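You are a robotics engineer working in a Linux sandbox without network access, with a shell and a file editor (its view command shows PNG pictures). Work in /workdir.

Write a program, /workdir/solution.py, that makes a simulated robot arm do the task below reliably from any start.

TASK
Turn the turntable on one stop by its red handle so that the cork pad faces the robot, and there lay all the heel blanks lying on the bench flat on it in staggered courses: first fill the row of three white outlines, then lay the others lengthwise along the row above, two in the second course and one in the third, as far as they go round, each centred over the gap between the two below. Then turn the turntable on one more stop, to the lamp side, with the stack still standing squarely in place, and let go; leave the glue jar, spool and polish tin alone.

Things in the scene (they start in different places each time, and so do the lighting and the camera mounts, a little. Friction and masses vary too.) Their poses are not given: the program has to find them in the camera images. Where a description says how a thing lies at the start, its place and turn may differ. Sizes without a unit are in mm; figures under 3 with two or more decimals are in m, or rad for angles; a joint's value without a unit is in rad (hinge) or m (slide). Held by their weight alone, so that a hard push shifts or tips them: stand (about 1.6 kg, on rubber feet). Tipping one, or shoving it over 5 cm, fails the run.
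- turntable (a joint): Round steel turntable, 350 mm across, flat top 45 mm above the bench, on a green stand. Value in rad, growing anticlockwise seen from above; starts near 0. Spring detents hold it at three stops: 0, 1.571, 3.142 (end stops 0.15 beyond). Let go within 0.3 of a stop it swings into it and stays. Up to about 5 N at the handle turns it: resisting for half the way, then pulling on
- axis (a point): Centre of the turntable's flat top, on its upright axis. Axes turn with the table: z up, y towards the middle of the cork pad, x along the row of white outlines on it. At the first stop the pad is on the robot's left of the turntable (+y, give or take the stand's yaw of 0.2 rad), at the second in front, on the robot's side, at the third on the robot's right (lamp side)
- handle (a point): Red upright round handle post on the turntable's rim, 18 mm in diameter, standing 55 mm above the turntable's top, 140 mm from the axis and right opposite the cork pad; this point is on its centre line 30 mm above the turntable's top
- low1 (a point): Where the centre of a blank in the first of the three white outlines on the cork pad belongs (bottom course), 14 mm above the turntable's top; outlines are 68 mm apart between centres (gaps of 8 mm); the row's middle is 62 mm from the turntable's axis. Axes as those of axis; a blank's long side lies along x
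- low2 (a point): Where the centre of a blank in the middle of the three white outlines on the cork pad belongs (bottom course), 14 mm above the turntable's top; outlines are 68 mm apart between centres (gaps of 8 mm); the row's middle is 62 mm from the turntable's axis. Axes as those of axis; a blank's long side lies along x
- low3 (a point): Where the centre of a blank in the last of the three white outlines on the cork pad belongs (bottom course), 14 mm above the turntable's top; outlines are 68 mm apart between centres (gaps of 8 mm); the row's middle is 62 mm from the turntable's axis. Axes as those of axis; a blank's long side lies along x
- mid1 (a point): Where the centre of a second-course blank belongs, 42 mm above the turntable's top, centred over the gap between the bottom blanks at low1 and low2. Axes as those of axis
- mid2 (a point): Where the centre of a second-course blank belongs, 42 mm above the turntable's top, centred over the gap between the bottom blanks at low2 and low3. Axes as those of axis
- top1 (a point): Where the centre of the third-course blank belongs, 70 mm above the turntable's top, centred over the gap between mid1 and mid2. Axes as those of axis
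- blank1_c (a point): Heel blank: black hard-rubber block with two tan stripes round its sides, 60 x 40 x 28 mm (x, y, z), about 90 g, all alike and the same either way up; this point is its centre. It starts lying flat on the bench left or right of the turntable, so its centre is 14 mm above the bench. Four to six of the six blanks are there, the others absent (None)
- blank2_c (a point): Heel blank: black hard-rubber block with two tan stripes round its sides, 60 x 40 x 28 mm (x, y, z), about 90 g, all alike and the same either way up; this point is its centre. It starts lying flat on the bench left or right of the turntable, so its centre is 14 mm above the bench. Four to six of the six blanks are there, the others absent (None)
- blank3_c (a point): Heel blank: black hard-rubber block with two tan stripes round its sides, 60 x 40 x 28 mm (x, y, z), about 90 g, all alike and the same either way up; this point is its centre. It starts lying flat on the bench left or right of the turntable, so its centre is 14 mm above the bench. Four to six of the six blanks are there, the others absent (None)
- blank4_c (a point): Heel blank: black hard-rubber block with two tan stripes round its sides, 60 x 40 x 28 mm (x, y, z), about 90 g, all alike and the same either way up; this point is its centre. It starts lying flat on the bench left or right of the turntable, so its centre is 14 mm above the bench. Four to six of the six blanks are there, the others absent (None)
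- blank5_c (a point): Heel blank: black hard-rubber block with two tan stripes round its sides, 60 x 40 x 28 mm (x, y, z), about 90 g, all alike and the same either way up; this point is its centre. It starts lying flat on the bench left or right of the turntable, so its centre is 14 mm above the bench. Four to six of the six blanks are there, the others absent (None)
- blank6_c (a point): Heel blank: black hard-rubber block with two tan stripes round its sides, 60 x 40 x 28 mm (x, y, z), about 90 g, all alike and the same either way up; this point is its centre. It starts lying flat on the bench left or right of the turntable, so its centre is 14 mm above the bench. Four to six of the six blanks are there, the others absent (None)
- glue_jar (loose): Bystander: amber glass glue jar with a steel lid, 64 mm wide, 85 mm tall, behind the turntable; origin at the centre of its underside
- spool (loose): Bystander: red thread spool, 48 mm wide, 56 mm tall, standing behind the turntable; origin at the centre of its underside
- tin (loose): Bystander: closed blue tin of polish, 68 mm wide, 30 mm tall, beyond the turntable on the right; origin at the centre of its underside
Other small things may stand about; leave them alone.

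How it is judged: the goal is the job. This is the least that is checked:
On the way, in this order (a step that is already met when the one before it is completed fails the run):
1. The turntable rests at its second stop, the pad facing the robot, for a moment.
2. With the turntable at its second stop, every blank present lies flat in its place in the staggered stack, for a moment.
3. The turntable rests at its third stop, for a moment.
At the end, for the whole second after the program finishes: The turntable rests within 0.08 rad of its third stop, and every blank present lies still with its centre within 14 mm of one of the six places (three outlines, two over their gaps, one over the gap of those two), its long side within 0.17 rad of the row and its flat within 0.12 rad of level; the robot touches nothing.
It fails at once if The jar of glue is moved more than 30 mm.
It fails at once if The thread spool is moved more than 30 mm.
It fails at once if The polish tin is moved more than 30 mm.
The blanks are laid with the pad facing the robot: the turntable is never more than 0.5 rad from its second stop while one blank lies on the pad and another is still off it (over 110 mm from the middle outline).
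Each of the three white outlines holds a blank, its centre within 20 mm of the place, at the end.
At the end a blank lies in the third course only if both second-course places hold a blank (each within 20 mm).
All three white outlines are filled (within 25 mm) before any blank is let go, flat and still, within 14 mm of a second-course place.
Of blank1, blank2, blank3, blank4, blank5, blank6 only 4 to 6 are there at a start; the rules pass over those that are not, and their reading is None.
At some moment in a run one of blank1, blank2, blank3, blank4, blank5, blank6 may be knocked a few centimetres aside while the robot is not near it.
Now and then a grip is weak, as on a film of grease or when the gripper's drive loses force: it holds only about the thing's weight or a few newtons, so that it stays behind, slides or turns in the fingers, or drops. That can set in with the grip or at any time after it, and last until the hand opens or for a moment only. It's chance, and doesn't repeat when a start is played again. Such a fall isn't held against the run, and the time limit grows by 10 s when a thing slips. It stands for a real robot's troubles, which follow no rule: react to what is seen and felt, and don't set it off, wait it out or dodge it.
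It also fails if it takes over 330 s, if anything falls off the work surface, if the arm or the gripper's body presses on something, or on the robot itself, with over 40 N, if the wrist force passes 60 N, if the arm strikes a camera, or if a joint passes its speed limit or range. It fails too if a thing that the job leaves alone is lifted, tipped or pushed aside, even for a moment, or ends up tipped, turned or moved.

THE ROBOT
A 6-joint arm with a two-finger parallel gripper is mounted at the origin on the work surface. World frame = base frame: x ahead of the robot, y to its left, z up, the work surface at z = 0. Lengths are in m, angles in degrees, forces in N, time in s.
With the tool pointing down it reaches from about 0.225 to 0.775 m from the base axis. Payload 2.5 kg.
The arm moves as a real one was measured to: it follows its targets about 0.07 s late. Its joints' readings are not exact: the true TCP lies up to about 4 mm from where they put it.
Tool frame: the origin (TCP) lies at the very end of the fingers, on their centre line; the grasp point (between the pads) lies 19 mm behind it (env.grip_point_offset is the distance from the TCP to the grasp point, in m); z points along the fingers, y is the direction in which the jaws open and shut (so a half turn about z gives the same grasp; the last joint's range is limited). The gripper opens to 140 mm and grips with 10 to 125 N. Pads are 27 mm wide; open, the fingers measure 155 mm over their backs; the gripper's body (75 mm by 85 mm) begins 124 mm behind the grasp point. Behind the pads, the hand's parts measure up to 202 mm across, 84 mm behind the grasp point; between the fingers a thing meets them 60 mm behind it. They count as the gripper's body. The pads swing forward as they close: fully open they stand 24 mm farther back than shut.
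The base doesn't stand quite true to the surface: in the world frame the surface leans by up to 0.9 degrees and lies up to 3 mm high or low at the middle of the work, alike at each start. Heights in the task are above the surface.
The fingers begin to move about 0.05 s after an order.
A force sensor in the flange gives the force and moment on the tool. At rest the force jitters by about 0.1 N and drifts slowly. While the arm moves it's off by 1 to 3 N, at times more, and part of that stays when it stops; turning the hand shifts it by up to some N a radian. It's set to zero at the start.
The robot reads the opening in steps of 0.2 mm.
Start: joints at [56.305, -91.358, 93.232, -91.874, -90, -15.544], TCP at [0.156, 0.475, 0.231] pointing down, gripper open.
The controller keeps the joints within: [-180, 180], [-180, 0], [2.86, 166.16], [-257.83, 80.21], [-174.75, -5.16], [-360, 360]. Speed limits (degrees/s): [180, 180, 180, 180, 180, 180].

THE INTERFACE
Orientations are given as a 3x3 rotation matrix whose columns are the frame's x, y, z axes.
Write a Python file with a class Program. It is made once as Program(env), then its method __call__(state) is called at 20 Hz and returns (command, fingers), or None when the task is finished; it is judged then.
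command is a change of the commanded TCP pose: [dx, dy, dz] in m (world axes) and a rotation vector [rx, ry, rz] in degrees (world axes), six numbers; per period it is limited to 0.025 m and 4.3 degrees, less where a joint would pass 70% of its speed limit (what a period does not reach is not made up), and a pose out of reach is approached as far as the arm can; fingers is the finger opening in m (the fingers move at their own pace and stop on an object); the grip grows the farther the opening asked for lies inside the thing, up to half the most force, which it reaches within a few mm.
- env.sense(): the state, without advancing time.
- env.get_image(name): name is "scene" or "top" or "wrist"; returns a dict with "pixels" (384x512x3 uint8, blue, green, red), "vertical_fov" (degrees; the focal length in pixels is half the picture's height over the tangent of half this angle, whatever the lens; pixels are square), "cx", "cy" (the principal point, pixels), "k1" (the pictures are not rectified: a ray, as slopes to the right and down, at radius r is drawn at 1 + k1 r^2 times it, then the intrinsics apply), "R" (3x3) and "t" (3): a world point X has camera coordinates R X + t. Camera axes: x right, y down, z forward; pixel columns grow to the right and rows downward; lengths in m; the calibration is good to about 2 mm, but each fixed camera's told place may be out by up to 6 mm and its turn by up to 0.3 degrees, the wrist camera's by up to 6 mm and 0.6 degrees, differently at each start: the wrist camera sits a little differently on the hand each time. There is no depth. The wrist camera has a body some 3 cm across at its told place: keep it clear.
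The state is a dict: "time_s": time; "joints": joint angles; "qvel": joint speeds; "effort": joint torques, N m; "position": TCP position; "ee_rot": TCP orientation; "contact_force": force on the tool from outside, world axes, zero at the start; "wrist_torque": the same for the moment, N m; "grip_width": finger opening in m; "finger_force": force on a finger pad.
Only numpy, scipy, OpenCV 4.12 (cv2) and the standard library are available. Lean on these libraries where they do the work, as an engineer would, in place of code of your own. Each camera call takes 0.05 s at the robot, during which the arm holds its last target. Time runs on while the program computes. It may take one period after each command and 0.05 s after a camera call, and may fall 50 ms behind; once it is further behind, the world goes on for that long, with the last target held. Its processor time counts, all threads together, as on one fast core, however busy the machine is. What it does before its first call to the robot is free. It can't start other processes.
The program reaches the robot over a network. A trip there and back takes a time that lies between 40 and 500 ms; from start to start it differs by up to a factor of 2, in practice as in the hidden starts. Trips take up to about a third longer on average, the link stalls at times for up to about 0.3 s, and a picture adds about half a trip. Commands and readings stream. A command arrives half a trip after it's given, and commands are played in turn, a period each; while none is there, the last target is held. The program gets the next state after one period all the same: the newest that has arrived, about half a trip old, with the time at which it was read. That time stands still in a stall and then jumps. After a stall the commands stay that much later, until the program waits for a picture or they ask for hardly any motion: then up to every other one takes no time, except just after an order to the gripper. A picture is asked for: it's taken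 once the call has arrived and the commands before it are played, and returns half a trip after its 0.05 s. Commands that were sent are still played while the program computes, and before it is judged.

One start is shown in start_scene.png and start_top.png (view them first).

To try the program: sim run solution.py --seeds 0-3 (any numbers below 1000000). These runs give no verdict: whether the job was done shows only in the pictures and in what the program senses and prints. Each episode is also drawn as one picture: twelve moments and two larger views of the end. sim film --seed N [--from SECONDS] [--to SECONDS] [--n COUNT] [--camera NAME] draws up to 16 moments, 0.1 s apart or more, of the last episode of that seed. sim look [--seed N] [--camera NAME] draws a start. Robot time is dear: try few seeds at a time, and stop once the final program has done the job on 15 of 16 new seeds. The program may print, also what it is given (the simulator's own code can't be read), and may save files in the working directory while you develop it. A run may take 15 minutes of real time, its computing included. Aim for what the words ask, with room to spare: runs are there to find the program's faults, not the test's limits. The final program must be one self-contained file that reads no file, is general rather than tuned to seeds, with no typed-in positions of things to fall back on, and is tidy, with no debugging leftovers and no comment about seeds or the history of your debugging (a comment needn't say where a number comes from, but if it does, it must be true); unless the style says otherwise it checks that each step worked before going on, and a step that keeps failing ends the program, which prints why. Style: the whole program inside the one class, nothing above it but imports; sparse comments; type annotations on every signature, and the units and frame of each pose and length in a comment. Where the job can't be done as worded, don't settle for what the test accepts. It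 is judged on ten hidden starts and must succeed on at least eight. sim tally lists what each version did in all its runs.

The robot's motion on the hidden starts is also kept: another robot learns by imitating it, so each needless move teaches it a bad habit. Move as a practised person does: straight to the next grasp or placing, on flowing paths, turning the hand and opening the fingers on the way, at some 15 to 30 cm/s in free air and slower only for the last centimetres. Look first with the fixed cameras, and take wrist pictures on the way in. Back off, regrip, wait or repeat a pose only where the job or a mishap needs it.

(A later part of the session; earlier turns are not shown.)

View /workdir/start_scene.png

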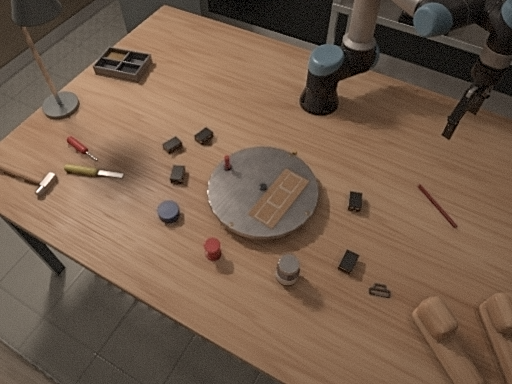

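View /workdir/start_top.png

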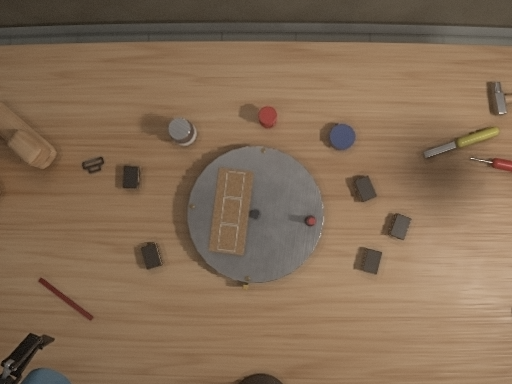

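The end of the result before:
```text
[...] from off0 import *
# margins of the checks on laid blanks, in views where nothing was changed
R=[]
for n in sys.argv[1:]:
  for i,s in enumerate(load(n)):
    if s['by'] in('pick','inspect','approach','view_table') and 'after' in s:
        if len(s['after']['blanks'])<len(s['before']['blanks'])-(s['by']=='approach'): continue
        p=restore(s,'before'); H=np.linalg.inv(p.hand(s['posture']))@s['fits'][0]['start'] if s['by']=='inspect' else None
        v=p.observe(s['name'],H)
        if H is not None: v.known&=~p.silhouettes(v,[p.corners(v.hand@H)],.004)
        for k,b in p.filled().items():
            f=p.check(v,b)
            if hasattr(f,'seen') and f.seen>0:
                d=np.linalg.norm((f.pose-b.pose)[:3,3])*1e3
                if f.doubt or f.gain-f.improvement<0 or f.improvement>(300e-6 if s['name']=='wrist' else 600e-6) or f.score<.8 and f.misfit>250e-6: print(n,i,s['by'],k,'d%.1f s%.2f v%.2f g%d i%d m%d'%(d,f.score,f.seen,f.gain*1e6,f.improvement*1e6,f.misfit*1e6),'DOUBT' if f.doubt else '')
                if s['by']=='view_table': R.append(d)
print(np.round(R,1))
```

```bash
cd /workdir && PYTHONPATH=dev python - <<'E'
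from ed import edit
edit([
('''        # Seen from above, a raised blank in line with the row does not stand out from it.
        borne_out = blank.sure and (fit.good or raised and fit.score > 0.88)
        unclear = fit.close_up and not borne_out and blank not in self.filled().values()
''','''        unclear = fit.close_up and not (blank.sure and fit.good) and blank not in self.filled().values()
'''),
('''        fit.good = (fit.score > 0.88 and fit.gain > (200e-6 if raised''','''        # Seen from above, a raised blank in line with the row barely stands out from it.
        fit.good = (fit.score > 0.88 and fit.gain > (30e-6 if raised'''),
])
E
python dev/replay.py 194 "[(32,33),(47,48)]"
cat > dev/mD.py <<'E'
import sys; sys.path.insert(0,'/workdir/dev')
import mis, numpy as np
class Program(mis.Program):
    PUSH={}; CAP=150; LATE=True
    def swing_handle(s,stop):
        r=yield from super().swing_handle(stop)
        if s.LATE and len(s.filled())==s.count:
            s.LATE=False; yield from s.let_go(.055)
            slot=max(s.filled()); c=s.slot_pose(slot)[:3,3]; a=s.table[2]+np.pi/2*(1 if slot==3 else -1); d=np.array([np.cos(a),np.sin(a)])
            yaw=s.nearest_yaw(a+np.pi/2); p=c[:2]-d*(.03+.014); z=c[2]-.006
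            yield from s.travel(p,yaw,0.0,.15); yield from s.move([(np.r_[p,z,yaw,0,0],.2)])
            q=p+d*(.025+.007); yield from s.move([(np.r_[q,z,yaw,0,0],.2)]); yield from s.move([(np.r_[p,z,yaw,0,0],.2)]); yield from s.move([(np.r_[p,.16,yaw,0,0],.25)])
            s.recent=[]; print('%.1f ** pushed late'%s.state['time_s'],slot)
        return r
E
(sim run dev/mD.py --seeds 12 > dev/o12.txt 2>&1 &); sim run dev/rec.py --seeds 13-15 > dev/o13.txt 2>&1; sleep 30; cat dev/o12.txt dev/o13.txt
```

```text
32 view_table 0.34s [c z59 s0.98 v0.5 g1279 i102] [c z87 s0.98 v0.4 g365 i83] [c z59 s0.99 v0.4 g1169 i61] [c z87 s0.79 v0.4 g391 i59] [c z115 s0.97 v0.9 g894 i575] [c z59 s0.98 v0.5 g1279 i102] [c z87 s0.98 v0.9 g944 i146] [c z59 s0.99 v0.4 g1169 i61] [c z115 s0.96 v0.9 g899 i0] => 6 [0, 1, 2, 3, 4] [[441, 15, 115]]
33 approach 0.14s [c z59 s0.99 v0.5 g1325 i11] [c z87 s0.96 v0.9 g259 i9] [c z59 s0.99 v0.3 g670 i6] [c z115 s0.96 v0.9 g75 i3] => 6 [0, 1, 2, 3, 4] [[440, 15, 115]]
47 search 0.44s [f z115 s0.91 v1.0 g1315 i0] [e z115 s0.91 v1.0 g1315 i656] [e z92 s0.87 v1.0 g1279 i525] [e z121 s0.87 v1.0 g1233 i515] [e z96 s0.96 v1.0 g1171 i504] [e z96 s0.93 v1.0 g1132 i311] => 6 [0, 1, 2, 3, 4] [[434, 17, 115]]
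48 approach 0.18s [c z59 s0.99 v0.5 g1309 i9] [c z87 s0.98 v0.9 g275 i10] [c z59 s0.99 v0.3 g629 i11] [c z115 s0.97 v0.9 g143 i448] [c z87 s0.98 v0.9 g276 i10] [c z59 s0.99 v0.3 g698 i10] [c z115 s0.97 v0.9 g139 i0] => 6 [0, 1, 2, 3, 4] [[440, 15, 115]]
seed 12: stopped at 50.51 s: the force at the wrist passed 60 N (50.51 s, 0.59 s of it while the program computed)
  peaks (forces smoothed over 0.04 s; joint_speed as a share of its limit): {'wrist_N': 69.66, 'joint_speed': 0.59}
  printed:
    /workdir/dev/run_14782.pkl
    17.3 #8 pick [[478, -264, 14]] -> [([529, -259, 14], True)] [2]
seed 12 drawn, picture: /workdir/pics/film_31_12.png
1 run
seed 13: ran (53.88 s, 0.85 s of it while the program computed)
  peaks (forces smoothed over 0.04 s; joint_speed as a share of its limit): {'wrist_N': 11.01, 'joint_speed': 0.59}
  printed:
    /workdir/dev/run_5745.pkl
    The blank slipped out of the fingers.
    40.1 search 4 5
    40.8 #18 look_for_blanks [] -> [([535, 338, 14], True)] [0, 1, 2, 3]
    Done: 5 blanks stacked and the turntable at its third stop.
    fix [ -0.7  -3.5   1.  -12.1] top [-9.1 -8.8  0. ]
seed 14: ran (58.06 s, 1.3 s of it while the program computed)
  peaks (forces smoothed over 0.04 s; joint_speed as a share of its limit): {'wrist_N': 7.94, 'joint_speed': 0.56}
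  printed:
    /workdir/dev/run_25196.pkl
    Done: 6 blanks stacked and the turntable at its third stop.
    fix [  2.1  -0.3  -1.  -17.8] top [ 2.8 -8.5  0. ]
seed 15: ran (53.72 s, 1.88 s of it while the program computed)
  peaks (forces smoothed over 0.04 s; joint_speed as a share of its limit): {'wrist_N': 10.66, 'joint_speed': 0.61}
  printed:
    /workdir/dev/run_905.pkl
    39.3 #16 view_table [[465, 63, 59]] -> [([506, 45, 59], False)] [0, 1]
    41.3 #17 approach [[506, 46, 59]] -> [([506, 46, 59], True)] [0, 1]
    Done: 4 blanks stacked and the turntable at its third stop.
    fix [  1.4   6.4   1.2 -15.6] top [-0.2 -4.9  0. ]
seed 13 drawn, picture: /workdir/pics/film_34_13.png
seed 14 drawn, picture: /workdir/pics/film_34_14.png
seed 15 drawn, picture: /workdir/pics/film_34_15.png
3 run
```

```bash
cd /workdir && sim film --seed 12 --from 46 --to 50.6 --n 12 --camera scene; python - <<'E'
import sys; sys.path.insert(0,'/workdir/dev')
from off0 import *
for i,s in enumerate(load('14782')): print(i,s['by'],s['name'],round(s['state']['time_s'],1),s['posture'],len(s['after']['blanks']))
E
```

```text
picture: /workdir/pics/part_0_12.png
0 survey wrist 0.1 [0.156 0.472 0.237 1.254 0.013 0.006] 0
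1 survey top 0.3 [0.156 0.472 0.237 1.254 0.013 0.006] 5
2 view_table wrist 3.5 [ 0.522 -0.05   0.165  1.426  0.     0.   ] 5
3 turn_to_robot wrist 6.9 [0.67  0.001 0.064 2.997 0.    0.   ] 5
4 approach wrist 9.1 [0.573 0.288 0.13  3.132 0.    0.   ] 4
5 pick top 10.5 [0.575 0.288 0.006 3.134 0.    0.   ] 4
6 inspect wrist 12.5 [0.533 0.114 0.13  4.6   0.    0.   ] 4
7 approach wrist 16.1 [0.48  0.259 0.103 3.082 0.    0.   ] 4
8 pick top 17.3 [0.479 0.259 0.006 3.085 0.    0.   ] 4
9 inspect wrist 19.5 [0.434 0.125 0.13  4.592 0.    0.   ] 4
10 approach wrist 23.1 [0.355 0.306 0.103 3.277 0.    0.   ] 4
11 pick top 24.2 [0.354 0.306 0.006 3.269 0.    0.   ] 4
12 inspect wrist 26.2 [0.434 0.126 0.13  4.586 0.    0.   ] 4
13 approach wrist 30.5 [ 0.529 -0.259  0.103  2.894  0.     0.   ] 4
14 pick top 31.7 [ 0.527 -0.259  0.006  2.896  0.     0.   ] 4
15 inspect wrist 33.9 [ 0.51  -0.068  0.13   1.444  0.     0.   ] 4
16 approach wrist 37.6 [ 0.368 -0.313  0.131  0.293  0.     0.   ] 4
17 pick top 38.9 [ 0.368 -0.314  0.006  0.301  0.     0.   ] 4
18 inspect wrist 40.9 [ 0.411 -0.058  0.131  1.446  0.     0.   ] 4
19 view_table wrist 44.8 [0.611 0.01  0.165 3.004 0.    0.   ] 5
```

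View /workdir/pics/part_0_12.png

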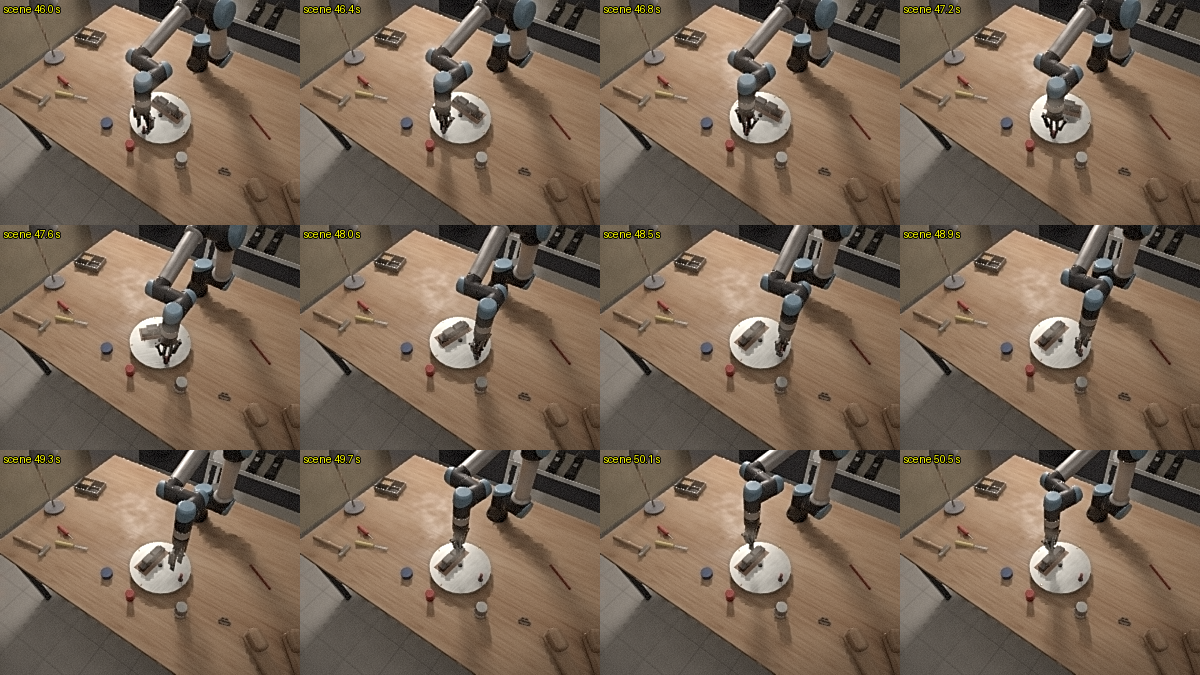

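```bash
cd /workdir && sed -i 's/a=s.table\[2\]+np.pi\/2\*(1 if slot==3 else -1)/a=s.table[2]/; s/p=c\[:2\]-d\*(.03+.014)/p=c[:2]-d*(.02+.014)/; s/q=p+d\*(.025+.007)/q=p+d*(.014+.007)/' dev/mD.py && cat dev/cap.py && (sim run dev/mD.py --seeds 12 > dev/o12.txt 2>&1); cat dev/o12.txt
```

```text
import numpy as np, cv2, pickle, time
class Program:
    def __init__(s, env):
        s.env=env; s.n=0
    def __call__(s, st):
        d={'st':st}
        for c in ('top','scene','wrist'):
            d[c]=s.env.get_image(c)
        import os
        i=0
        while os.path.exists(f'/workdir/dev/s{i}.pkl'): i+=1
        pickle.dump(d,open(f'/workdir/dev/s{i}.pkl','wb'))
        return None
seed 12: ran (56.1 s, 0.89 s of it while the program computed)
  peaks (forces smoothed over 0.04 s; joint_speed as a share of its limit): {'wrist_N': 9.84, 'joint_speed': 0.59}
  printed:
    /workdir/dev/run_14782.pkl
    17.2 #8 pick [[478, -264, 14]] -> [([529, -259, 14], True)] [2]
    52.5 ** pushed late 4
    Done: 5 blanks stacked and the turntable at its third stop.
    fix [ -1.2   1.9   1.9 -14. ] top [ 0.5 -7.9  0. ]
seed 12 drawn, picture: /workdir/pics/film_35_12.png
1 run
```

```bash
cd /workdir && python dev/replay.py 14782 "[19,20,4,6]"; cat > dev/cap.py <<'E'
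import pickle
class Program:
    def __init__(s, env): s.env=env
    def __call__(s, st):
        d={'st':st}
        for c in ('top','wrist'): d[c]=s.env.get_image(c)
        pickle.dump(d,open('/workdir/dev/s%d.pkl'%(100+abs(d['top']['t'][0])*1e7%1e6),'wb'))
E
sim run dev/cap.py --seeds 100-123 | tail -1; python dev/off0.py
```

View /workdir/dev/a.png

```text
19 view_table 0.14s [c z59 s0.97 v0.4 g1085 i39] [c z59 s0.98 v0.4 g979 i135] [c z87 s0.95 v0.9 g868 i21] [c z87 s0.95 v1.0 g853 i46] => 5 [0, 1, 2, 3, 4] []
20 view_table 0.61s [c z59 s0.97 v0.4 g1069 i18] [c z59 s0.97 v0.4 g1059 i175] [c z87 s0.95 v0.9 g860 i25] [c z87 s0.70 v0.9 g1012 i393] [e z65 s0.99 v0.5 g859 i403] [e z96 s0.92 v0.7 g820 i349] [e z96 s0.91 v0.6 g761 i274] [e z124 s0.94 v0.6 g745 i277] [e z124 s0.93 v0.6 g727 i261] => 5 [0, 1, 2, 3, 4] []
4 approach 0.08s [c z14 s0.97 v0.9 g2262 i79] [c z14 s0.97 v0.9 g2036 i63] => 5 [] [[353, 307, 14], [480, 259, 14], [478, -264, 14], [368, -310, 14], [575, 288, 14]]
6 inspect 0.08s [< z137 s0.98 v0.8 g1962 i24] [< z132 s0.99 v0.8 g1983 i44] => 4 [] [[353, 307, 14], [480, 259, 14], [478, -264, 14], [368, -310, 14]]
24 run
dev/s0.pkl 0.27 5 [0.085, 0.085, 0.03, 0.03, 0.03, 0.03] (0.97 2218 0.44) (0.98 2269 0.31) (0.97 2237 0.35) (0.98 2183 0.34) (0.96 2050 0.47) (0.72 202 0.47)
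dev/s1.pkl 0.21 4 [0.085, 0.03, 0.085, 0.03, 0.03, 0.03] (0.80 2514 1.18) (0.97 2389 0.52) (0.98 2341 0.31) (0.98 2295 0.38) (0.98 2262 0.41) (0.61 -267 0.67)
dev/s10.pkl 0.23 5 [0.085, 0.085, 0.03, 0.03, 0.03, 0.03] (0.81 2691 1.12) (0.98 2274 0.39) (0.97 2220 0.56) (0.98 2052 0.43) (0.98 2206 0.46) (0.95 1900 0.45)
dev/s100115.pkl 0.32 5 [0.085, 0.03, 0.085, 0.03, 0.03, 0.03] (0.83 2274 1.10) (0.97 2415 0.48) (0.97 2379 0.52) (0.97 2336 0.45) (0.98 2282 0.47) (0.97 2256 0.55)
dev/s104367.pkl 0.26 4 [0.085, 0.03, 0.085, 0.03, 0.03, 0.03] (0.79 2707 0.99) (0.98 2200 0.34) (0.98 2269 0.50) (0.97 2275 0.52) (0.98 2269 0.53)
dev/s106903.pkl 0.22 4 [0.085, 0.085, 0.03, 0.03, 0.03, 0.03, 0.03] (0.98 2445 0.37) (0.98 2263 0.44) (0.98 2364 0.39) (0.98 2191 0.64)
dev/s11.pkl 0.22 5 [0.085, 0.03, 0.085, 0.03, 0.03, 0.03] (0.79 2710 1.02) (0.98 2334 0.52) (0.98 2281 0.42) (0.98 2310 0.38) (0.98 2272 0.33) (0.98 2277 0.39)
dev/s111311.pkl 0.22 6 [0.085, 0.085, 0.03, 0.03, 0.03, 0.03] (0.98 2491 0.42) (0.98 2324 0.41) (0.98 2305 0.59) (0.98 2296 0.41) (0.98 2276 0.50) (0.98 2272 0.51) (0.64 -130 0.64)
dev/s114769.pkl 0.25 4 [0.085, 0.03, 0.085, 0.03, 0.03, 0.03, 0.03, 0.03] (0.97 2401 0.45) (0.98 2042 0.69) (0.97 2018 0.47) (0.95 1835 0.43) (0.80 390 0.79)
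dev/s134147.pkl 0.3 5 [0.085, 0.085, 0.03, 0.03, 0.03, 0.03] (0.97 2280 0.51) (0.98 2300 0.36) (0.98 2292 0.35) (0.98 2231 0.34) (0.97 2197 0.45) (0.77 2581 0.93)
dev/s145885.pkl 0.25 4 [0.085, 0.03, 0.085, 0.03, 0.03, 0.03] (0.84 2392 1.08) (0.97 2108 0.35) (0.97 1921 0.61) (0.97 1906 0.70) (0.97 1974 0.46)
dev/s147767.pkl 0.23 5 [0.085, 0.085, 0.03, 0.03, 0.03] (0.98 2444 0.72) (0.98 2324 0.54) (0.98 2326 0.40) (0.98 2266 0.49) (0.97 2230 0.38)
dev/s157009.pkl 0.22 5 [0.085, 0.085, 0.03, 0.03, 0.03] (0.76 2801 1.06) (0.97 2390 0.68) (0.98 2302 0.58) (0.98 2304 0.56) (0.98 2206 0.39) (0.97 2173 0.39)
dev/s173272.pkl 0.22 4 [0.085, 0.03, 0.085, 0.03, 0.03] (0.86 2059 1.00) (0.98 2069 0.54) (0.97 1920 0.56) (0.95 1698 0.66) (0.94 1653 0.62)
dev/s180183.pkl 0.24 6 [0.03, 0.085, 0.085, 0.03, 0.03, 0.03, 0.03] (0.81 2703 1.00) (0.98 2213 0.42) (0.98 2159 0.57) (0.97 2135 0.55) (0.98 2195 0.43) (0.98 2171 0.41) (0.97 2063 0.41)
dev/s19281.pkl 0.25 5 [0.085, 0.085, 0.03, 0.03, 0.03, 0.03] (0.81 2032 1.11) (0.97 2220 0.47) (0.97 2152 0.44) (0.97 2137 0.40) (0.97 2201 0.35) (0.97 2062 0.41)
dev/s194199.pkl 0.23 6 [0.085, 0.085, 0.03, 0.03, 0.03, 0.03] (0.98 2393 0.33) (0.97 2227 0.25) (0.97 2274 0.31) (0.98 2374 0.34) (0.98 2299 0.53) (0.97 2230 0.28)
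dev/s199623.pkl 0.29 4 [0.03, 0.085, 0.085, 0.03, 0.03] (0.90 2584 0.41) (0.98 2280 0.40) (0.97 2174 0.39) (0.98 2354 0.53) (0.93 125 0.41)
dev/s2.pkl 0.21 5 [0.085, 0.085, 0.03, 0.03, 0.03, 0.03] (0.97 2356 0.34) (0.96 2372 0.36) (0.97 2383 0.44) (0.98 2249 0.37) (0.98 2225 0.37)
dev/s240418.pkl 0.22 5 [0.085, 0.085, 0.03, 0.03, 0.03, 0.03] (0.95 2653 0.50) (0.98 2240 0.43) (0.97 2270 0.41) (0.98 2291 0.48) (0.97 2247 0.44) (0.61 -269 0.61)
dev/s3.pkl 0.15 5 [0.085, 0.085, 0.03, 0.03, 0.03, 0.03] (0.80 2766 0.93) (0.98 2387 0.37) (0.98 2329 0.34) (0.98 2334 0.33) (0.98 2263 0.38) (0.97 2326 0.34)
dev/s334955.pkl 0.14 5 [0.085, 0.085, 0.03, 0.03, 0.03, 0.03] (0.81 2623 1.09) (0.98 2496 0.43) (0.98 2384 0.42) (0.97 2400 0.51) (0.98 2397 0.47) (0.98 2266 0.44) (0.63 -249 0.64)
dev/s33796.pkl 0.21 5 [0.085, 0.085, 0.03, 0.03, 0.03, 0.03] (0.98 2370 0.45) (0.97 2259 0.60) (0.98 2319 0.57) (0.97 2190 0.31) (0.98 2142 0.35)
dev/s4.pkl 0.21 6 [0.085, 0.085, 0.03, 0.03, 0.03, 0.03] (0.97 2284 0.40) (0.97 2244 0.48) (0.98 2330 0.37) (0.98 2269 0.39) (0.98 2229 0.39) (0.97 2228 0.50)
dev/s415450.pkl 0.23 4 [0.085, 0.085, 0.03, 0.03, 0.03, 0.03, 0.03] (0.76 2836 0.96) (0.98 2353 0.34) (0.98 2264 0.33) (0.97 2367 0.48) (0.98 2279 0.51) (0.61 -187 0.60)
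dev/s5.pkl 0.28 4 [0.085, 0.03, 0.085, 0.03, 0.03, 0.03, 0.03] (0.77 2736 0.78) (0.97 2337 0.49) (0.97 2307 0.57) (0.98 2305 0.39) (0.97 2231 0.46) (0.64 -92 0.62)
dev/s52247.pkl 0.31 6 [0.085, 0.03, 0.085, 0.03, 0.03, 0.03] (0.80 2704 0.98) (0.98 2208 0.60) (0.98 2205 0.53) (0.98 2091 0.39) (0.97 2056 0.66) (0.97 2016 0.41) (0.97 2032 0.43)
dev/s6.pkl 0.24 5 [0.085, 0.085, 0.03, 0.03, 0.03, 0.03] (0.98 2173 0.40) (0.98 2203 0.34) (0.97 2049 0.49) (0.95 1689 0.51) (0.95 1753 0.62)
dev/s7.pkl 0.39 5 [0.085, 0.03, 0.085, 0.03, 0.03, 0.03] (0.79 2752 1.07) (0.91 2759 0.38) (0.96 2575 0.47) (0.97 2316 0.61) (0.98 2351 0.37) (0.97 2267 0.48) (0.61 -235 0.66) (0.95 19 0.39)
dev/s75499.pkl 0.28 5 [0.085, 0.085, 0.03, 0.03, 0.03, 0.03] (0.78 2828 0.93) (0.98 2258 0.33) (0.97 2389 0.50) (0.98 2277 0.42) (0.98 2280 0.57) (0.98 2277 0.57)
dev/s8.pkl 0.21 5 [0.085, 0.085, 0.03, 0.03, 0.03, 0.03] (0.97 2518 0.39) (0.98 2368 0.31) (0.98 2296 0.34) (0.98 2273 0.42) (0.97 2198 0.54)
dev/s80060.pkl 0.21 5 [0.085, 0.085, 0.03, 0.03, 0.03] (0.82 2675 1.06) (0.95 2557 0.50) (0.98 2374 0.49) (0.98 2227 0.37) (0.98 2111 0.50) (0.89 1052 0.57)
dev/s83764.pkl 0.2 4 [0.085, 0.03, 0.085, 0.03, 0.03, 0.03] (0.81 2606 0.94) (0.97 2157 0.34) (0.97 2232 0.38) (0.98 2235 0.30) (0.97 2040 0.51)
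dev/s9.pkl 0.23 5 [0.085, 0.085, 0.03, 0.03, 0.03] (0.80 2597 1.07) (0.97 2361 0.51) (0.97 2186 0.40) (0.97 2151 0.42) (0.98 2220 0.62) (0.97 2143 0.42)
dev/s96132.pkl 0.2 4 [0.085, 0.03, 0.085, 0.03, 0.03, 0.03] (0.98 2159 0.60) (0.96 2034 0.44) (0.98 2085 0.52) (0.95 1688 0.48)
dev/s98794.pkl 0.25 5 [0.085, 0.085, 0.03, 0.03, 0.03, 0.03] (0.81 2575 1.14) (0.98 2335 0.37) (0.97 2247 0.37) (0.97 2218 0.71) (0.98 2275 0.42) (0.98 2325 0.65)
```

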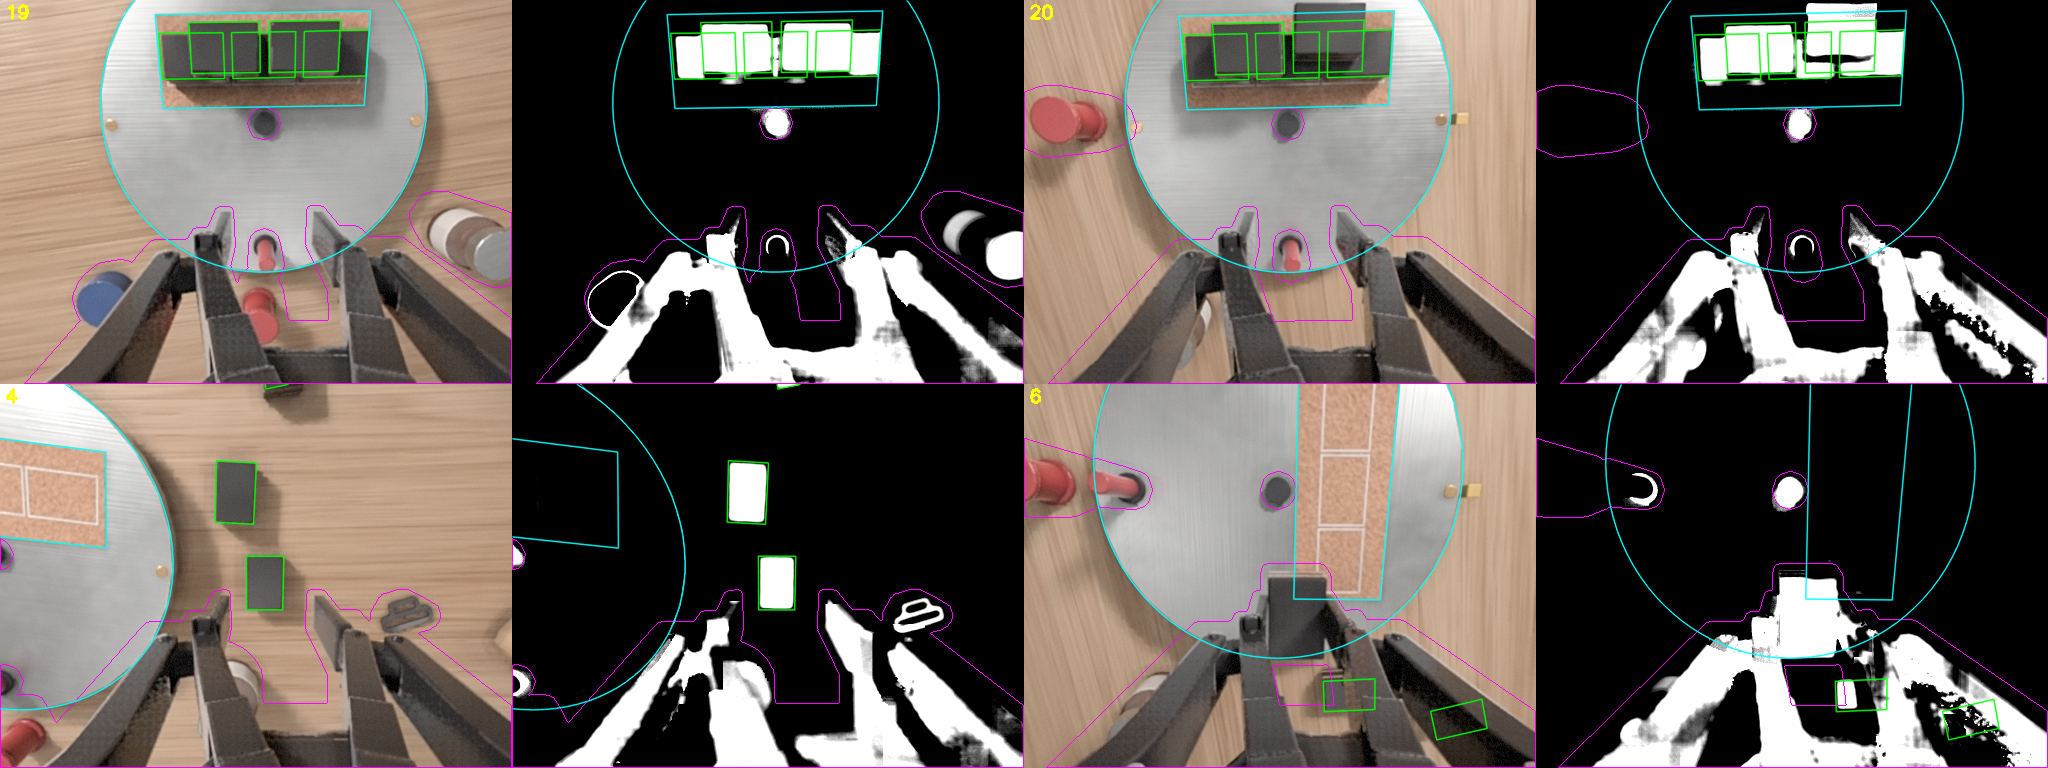

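```bash
cd /workdir && python - <<'E'
import sys; sys.path.insert(0,'/workdir/dev')
from off0 import *
o=[]
for f in sorted(glob.glob('dev/s[0-9][0-9][0-9]*.pkl')):
    d=pickle.load(open(f,'rb')); p=Program(Env(d)); p.state=d['st']; p.posture=p.sensed_posture(); p.survey(); v=p.look('top')
    im=draw(p,v,d['top']['pixels'],1)[90:360,40:472].copy(); cv2.putText(im,f[5:-4]+' n=%d'%p.count,(5,15),0,.5,(0,255,255),1); o.append(im)
cv2.imwrite('dev/a.png',np.vstack([np.hstack(o[i:i+4]) for i in range(0,24,4)]))
E
```

View /workdir/dev/a.png

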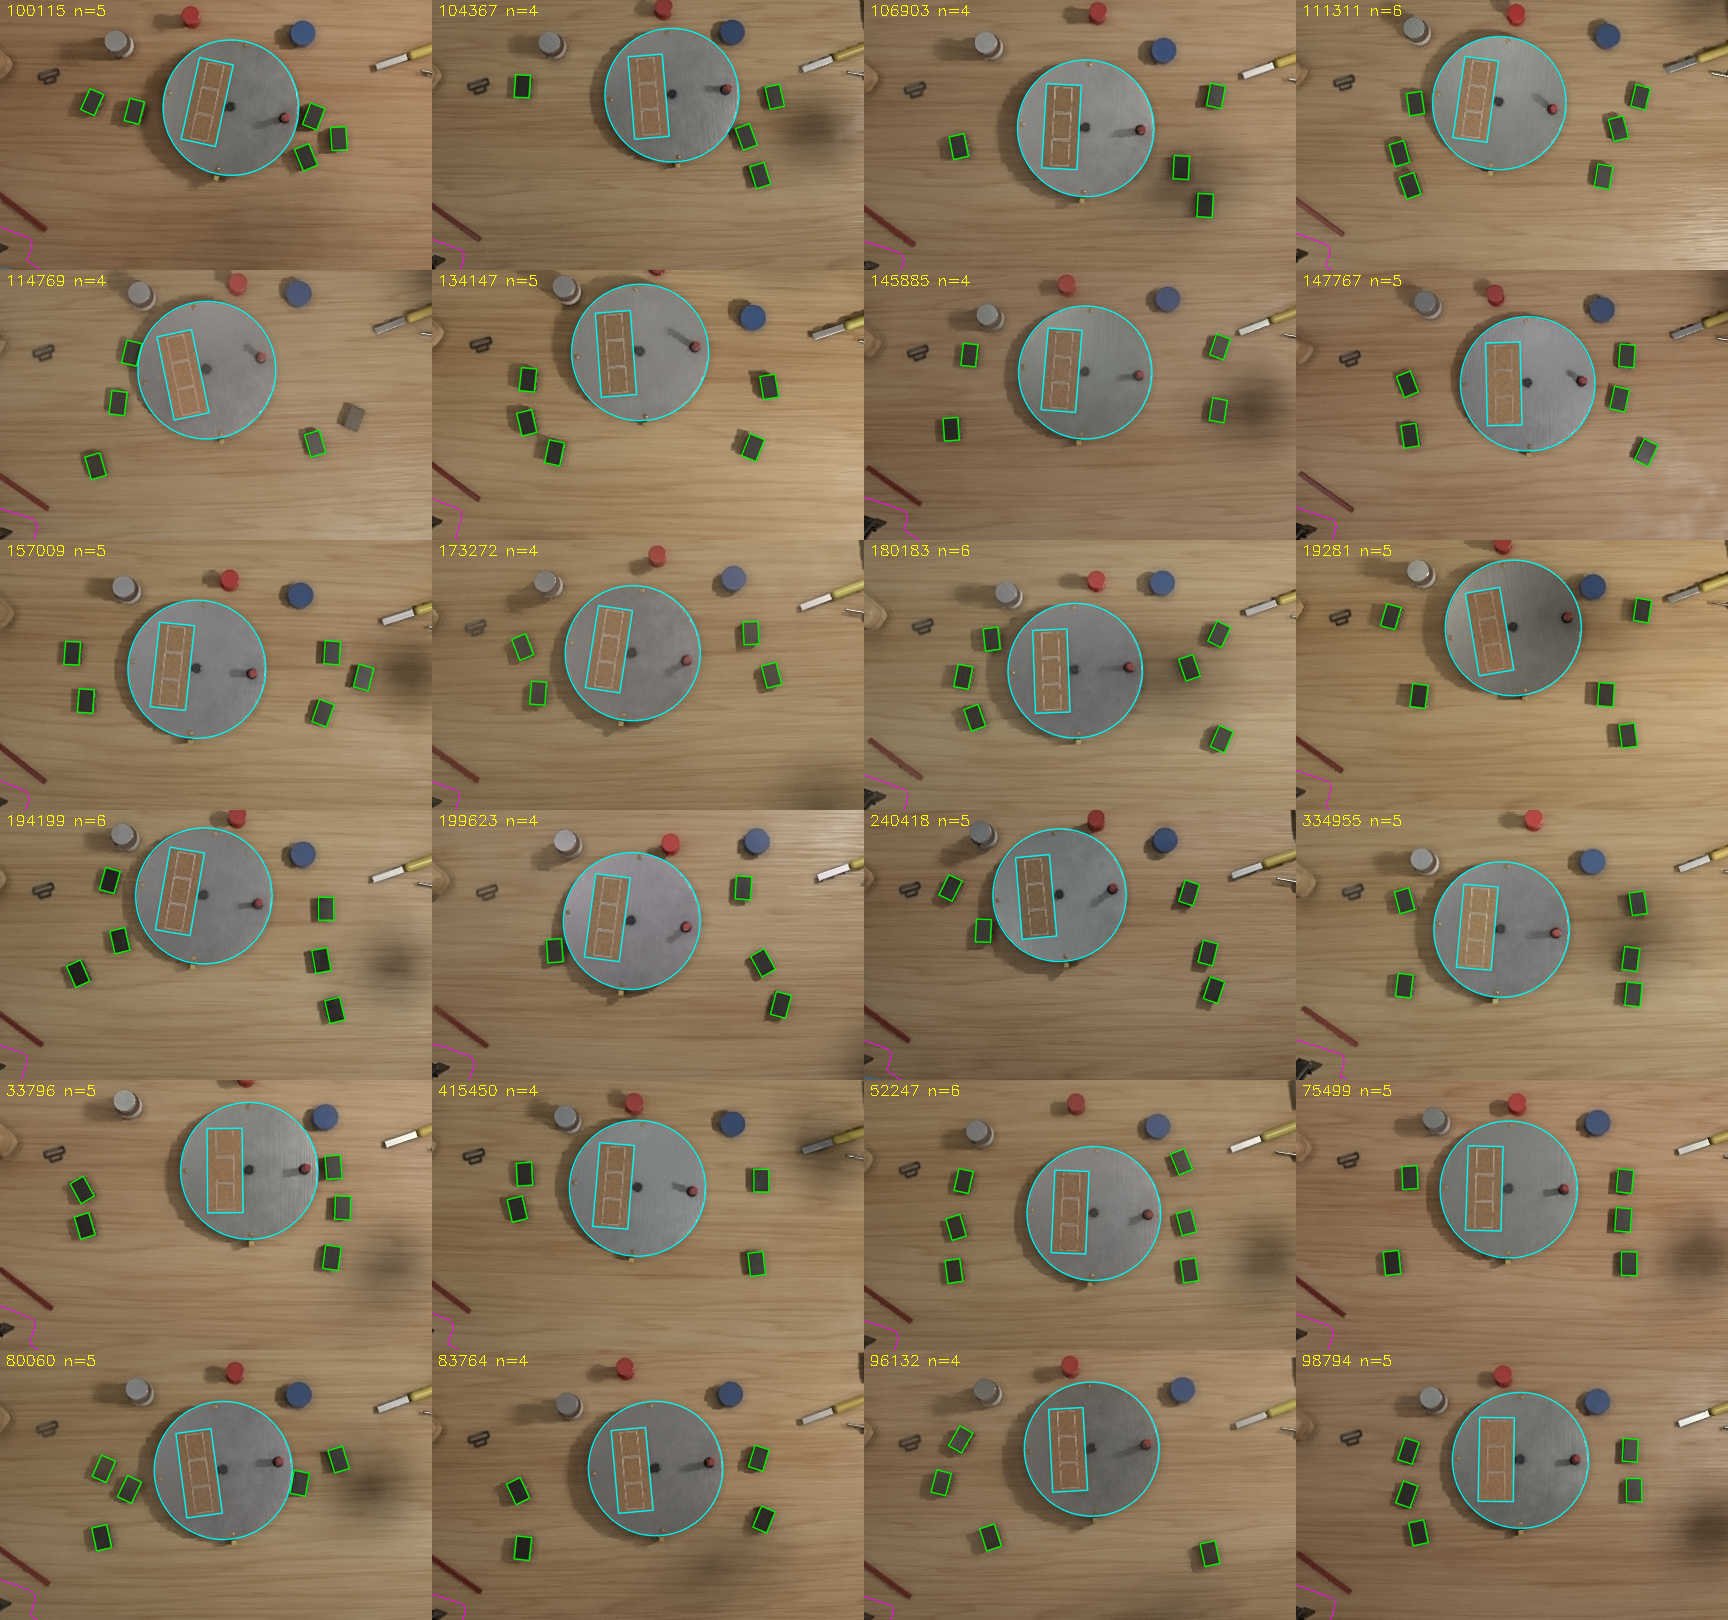

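```bash
cd /workdir && python - <<'E'
import sys; sys.path.insert(0,'/workdir/dev')
from off0 import *
o=[]
for n in ['114769','80060','173272','145885','96132','6','19281','106903']:
    d=pickle.load(open('dev/s%s.pkl'%n,'rb')); p=Program(Env(d)); p.state=d['st']; p.posture=p.sensed_posture(); p.survey(); v=p.look('top'); p.blanks=[]; p.bystanders=[]; p.mark_blanks(v)
    g=lambda a:cv2.cvtColor(np.uint8(np.clip(a,0,1)*255),cv2.COLOR_GRAY2BGR)[90:360,40:472]
    o.append(np.hstack([d['top']['pixels'][90:360,40:472],g(v.colour/1.5),g(v.shade/1.5),g(v.marks)]))
    if n=='114769':
        print(d['top']['pixels'][90+147,40+335:40+370].T); print(v.colour[90+147,40+335:40+370]); print(v.shade[90+147,40+335:40+370])
cv2.imwrite('dev/a.png',np.vstack(o[:7]))
E
```

View /workdir/dev/a.png

```text
[[106 106  92  74  66  69  63  57  57  53  57  58  72  85  85  85  85  86  87  85  86  87  86  88  86  84  79  79 100 100 101 101 101 100 103]
 [135 133 119  98  89  90  84  77  77  72  75  75  86  99  98  97  96  98  99  97  98  99  98  99  99  97  95  98 123 126 129 131 131 131 135]
 [160 157 141 119 109 109 102  94  93  88  90  89  99 110 108 108 106 108 109 107 108 109 108 109 109 109 108 115 142 148 153 156 157 157 161]]
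[0.96  0.971 0.988 1.009 1.031 1.044 1.05  1.048 1.037 1.006 0.941 0.845 0.737 0.645 0.581 0.546 0.526 0.519 0.519 0.518 0.517 0.515 0.512 0.518 0.546 0.599 0.675 0.765 0.846 0.912 0.959 0.986 0.999
 1.005 1.007]
[1.1   1.083 0.968 0.802 0.73  0.737 0.687 0.63  0.628 0.59  0.612 0.61  0.698 0.796 0.786 0.782 0.772 0.787 0.795 0.779 0.787 0.795 0.787 0.796 0.794 0.783 0.767 0.797 0.996 1.024 1.051 1.067 1.069
 1.068 1.099]
```

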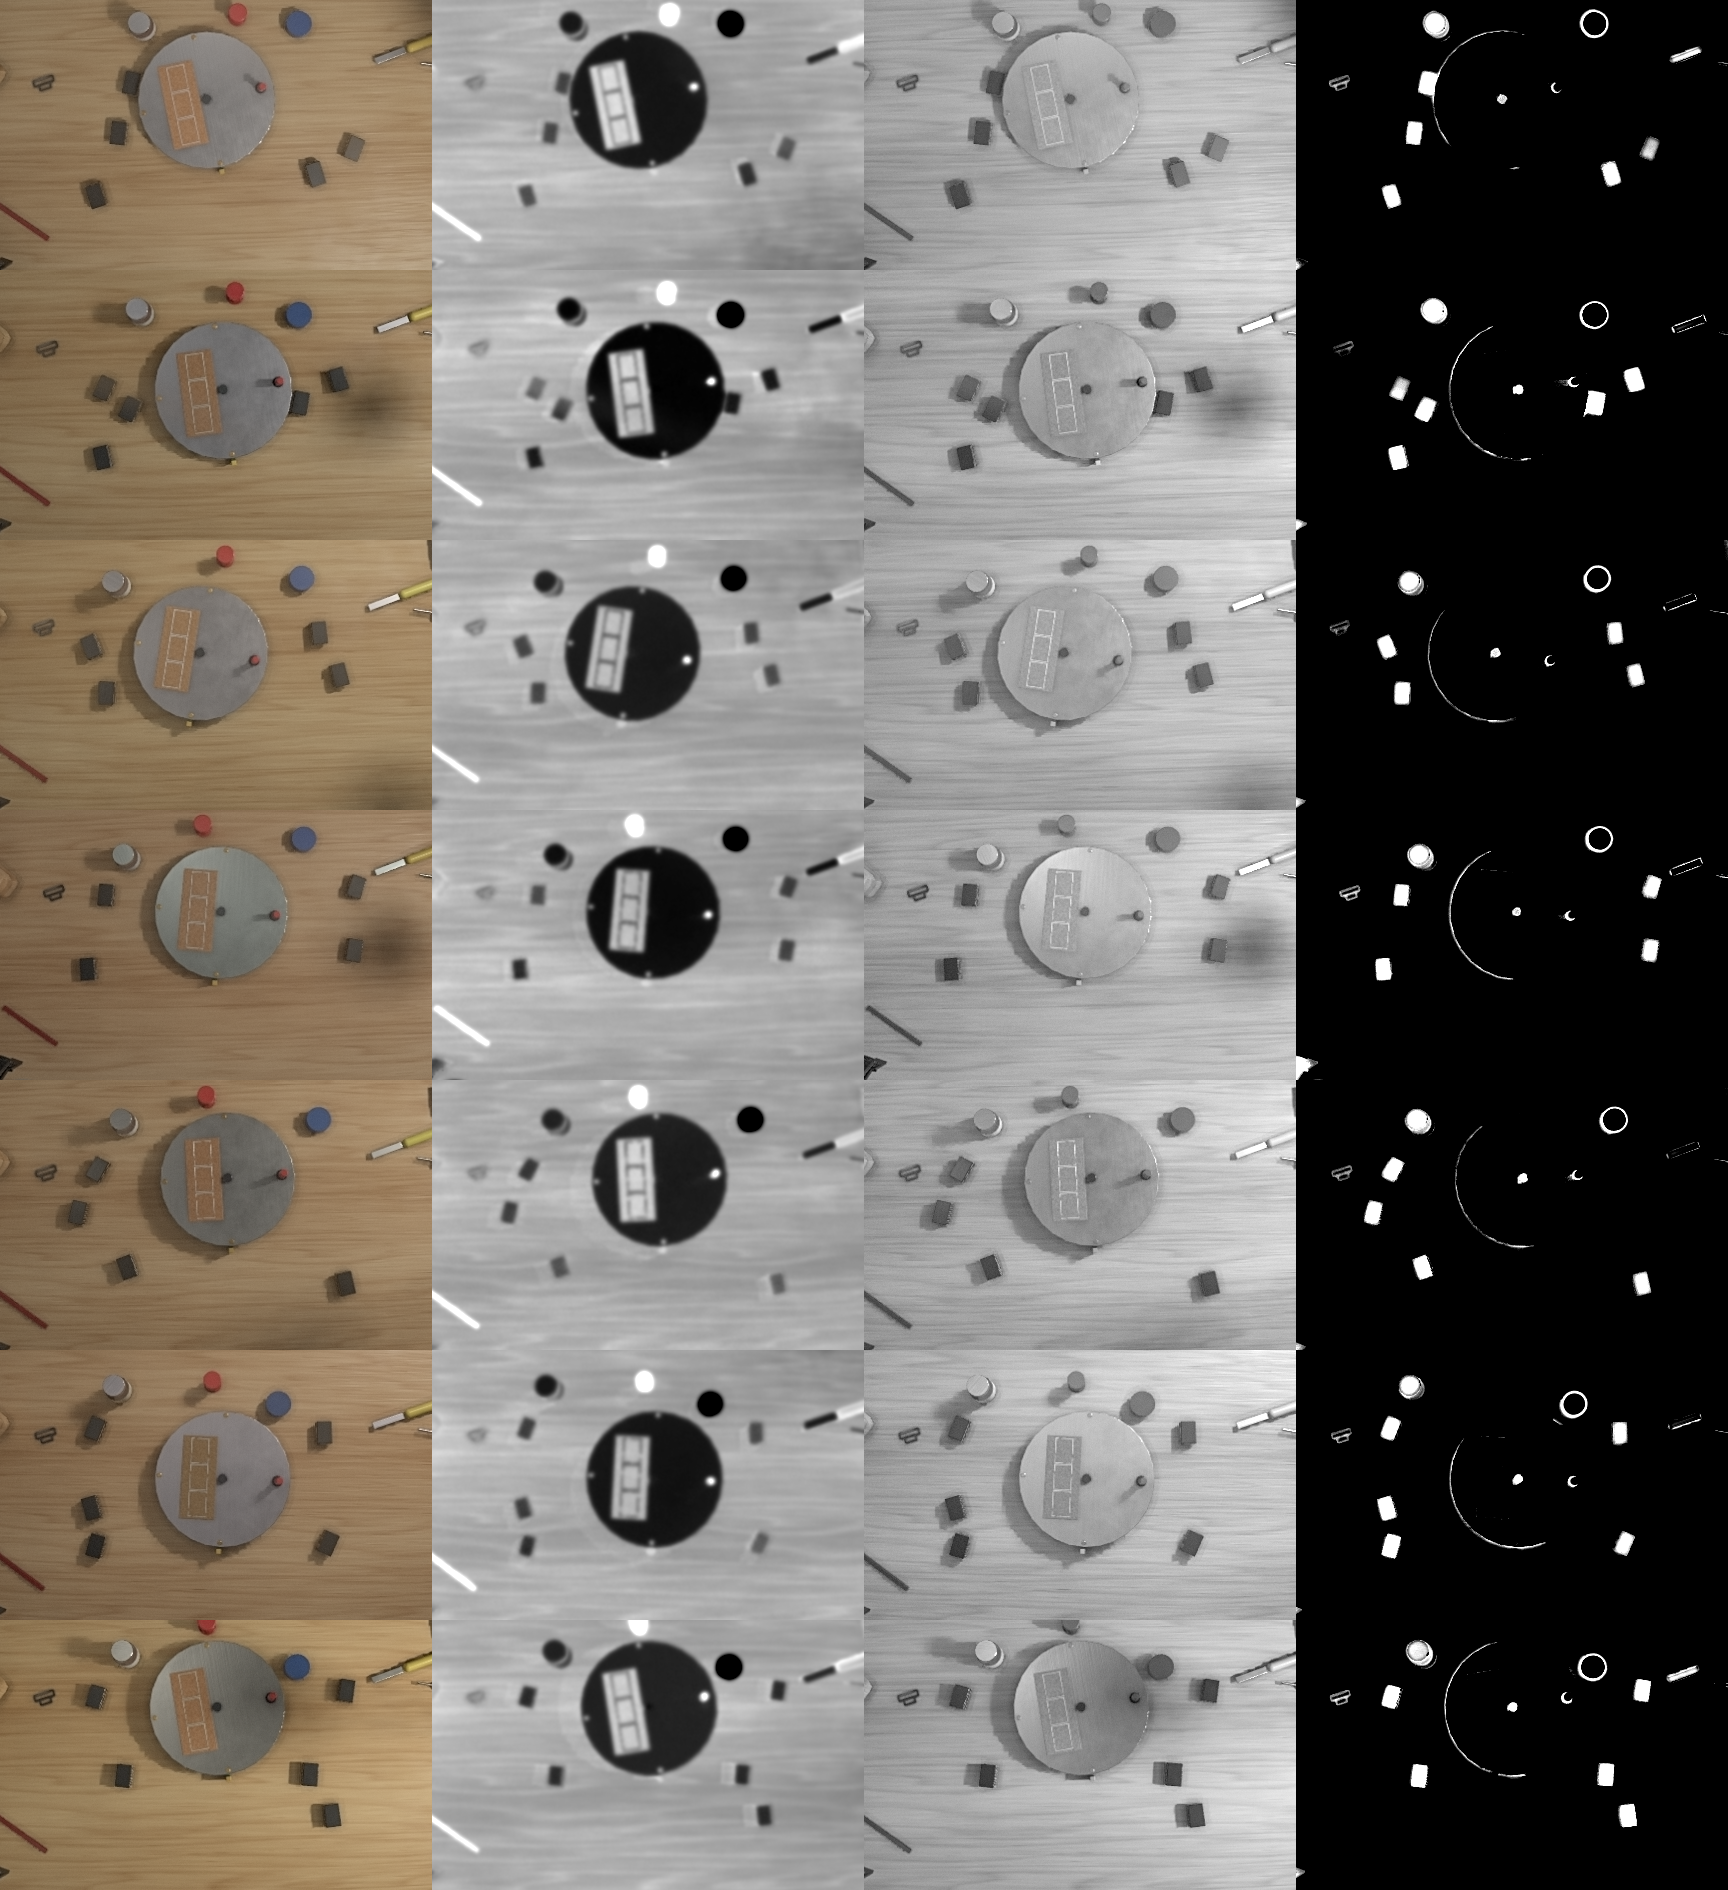

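```bash
cd /workdir && PYTHONPATH=dev python - <<'E'
from ed import edit
edit([
(("        tint = np.maximum(view.colour, -2 * view.colour)\n","        if (steel & view.known).any():"),
'''        pad = [(x, self.ROW + y, self.TABLE_TOP) for x, y in product(*np.outer(self.PAD_HALF - 0.005, (-1, 1)))]
        steel = self.silhouettes(view, [self.on_table(self.rim())], 0.005) & ~self.silhouettes(view, [self.on_table(pad)])
        tint = np.maximum(view.colour, -2 * view.colour)
        if view.name == "wrist":
            tint += 0.25 * view.shade
            likely, width, limits, softness = view.shade < 0.75, 11, (0.62, 0.95), 0.25
        else:  # Colour is blurred over much of a blank at this distance, so darkness counts for more.
            tint += 0.8 * view.shade
            likely, width, limits, softness = (view.shade < 0.95) & (view.colour < 0.85) & ~steel, 7, (1.25, 1.55), 0.35
        # Haze on the lens tints the blanks, so the limit follows the greyest broad dark patch near by.
        greyest = ndimage.minimum_filter(ndimage.maximum_filter(np.where(likely, tint, 2), width), 4 * width + 1)
        marks = 0.5 + (np.where(greyest < limits[1] - 0.1, np.clip(greyest + 0.27, *limits), limits[0]) - tint) / softness
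'''),
('''        along = np.outer([-0.036, -0.018, 0.018, 0.036], np.r_[self.table_frame(self.table)[:3, 0], 0.0])
        others = [b for b in self.blanks if b is not blank]
        fit = self.fit_blank([view], blank.pose, others, starts=along if wrist and raised else ())
''','''        shoves = np.array([(-36, 0), (-18, 0), (18, 0), (36, 0), (0, -14), (0, 14)]) / 1000  # m, table frame
        shoves = np.c_[shoves @ self.table_frame(self.table)[:3, :2].T, np.zeros(len(shoves))]
        others = [b for b in self.blanks if b is not blank]
        fit = self.fit_blank([view], blank.pose, others, starts=shoves if wrist and raised else ())
'''),
("self.on_table([0.0, -0.078, 0.0])","self.on_table([0.0, -0.065, 0.0])"),
])
E
python dev/off0.py | cut -d' ' -f1,3- | sed 's/\[.*\]//' ; python dev/replay.py 14782 "[19,20]"
```

```text
dev/s0.pkl 5  (0.97 2218 0.44) (0.98 2269 0.31) (0.97 2237 0.35) (0.98 2183 0.34) (0.96 2050 0.47) (0.72 202 0.47)
dev/s1.pkl 5  (0.68 2937 1.17) (0.97 2389 0.52) (0.98 2341 0.31) (0.98 2295 0.38) (0.98 2262 0.41) (0.91 1664 0.67)
dev/s10.pkl 5  (0.81 2691 1.12) (0.98 2274 0.39) (0.97 2220 0.56) (0.98 2052 0.43) (0.98 2206 0.46) (0.95 1900 0.45)
dev/s100115.pkl 6  (0.83 2274 1.10) (0.97 2415 0.48) (0.97 2379 0.52) (0.97 2336 0.45) (0.98 2282 0.47) (0.97 2256 0.55) (0.91 1637 0.62)
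dev/s104367.pkl 4  (0.79 2707 0.99) (0.98 2200 0.34) (0.98 2269 0.50) (0.97 2275 0.52) (0.98 2269 0.53)
dev/s106903.pkl 5  (0.98 2445 0.37) (0.98 2263 0.44) (0.98 2364 0.39) (0.98 2191 0.64) (0.90 1613 0.67)
dev/s11.pkl 5  (0.79 2710 1.02) (0.98 2334 0.52) (0.98 2281 0.42) (0.98 2310 0.38) (0.98 2272 0.33) (0.98 2277 0.39)
19 view_table 0.15s [c z59 s0.97 v0.4 g1085 i39] [c z59 s0.98 v0.4 g979 i135] [c z87 s0.95 v0.9 g868 i21] [c z87 s0.95 v1.0 g853 i46] => 5 [0, 1, 2, 3, 4] []
20 view_table 0.21s [c z59 s0.97 v0.4 g1069 i18] [c z59 s0.97 v0.4 g1059 i175] [c z87 s0.95 v0.9 g860 i25] [c z87 s0.96 v0.9 g1852 i1309] [c z59 s0.97 v0.5 g1498 i22] [c z59 s0.97 v0.2 g528 i43] [c z59 s0.97 v0.4 g1059 i175] [c z87 s0.95 v0.9 g860 i25] [c z87 s0.96 v0.9 g1852 i0] => 5 [0, 1, 2, 3] [[490, -51, 87]]
Traceback (most recent call last):
  File "/workdir/dev/off0.py", line 36, in <module>
    t=time.process_time(); p.survey(); t=time.process_time()-t
                           ~~~~~~~~^^
  File "/workdir/solution.py", line 825, in survey
    raise self.Stuck(f"{self.count} blanks are to be seen, not four to six")
solution.Program.Stuck: 7 blanks are to be seen, not four to six
```

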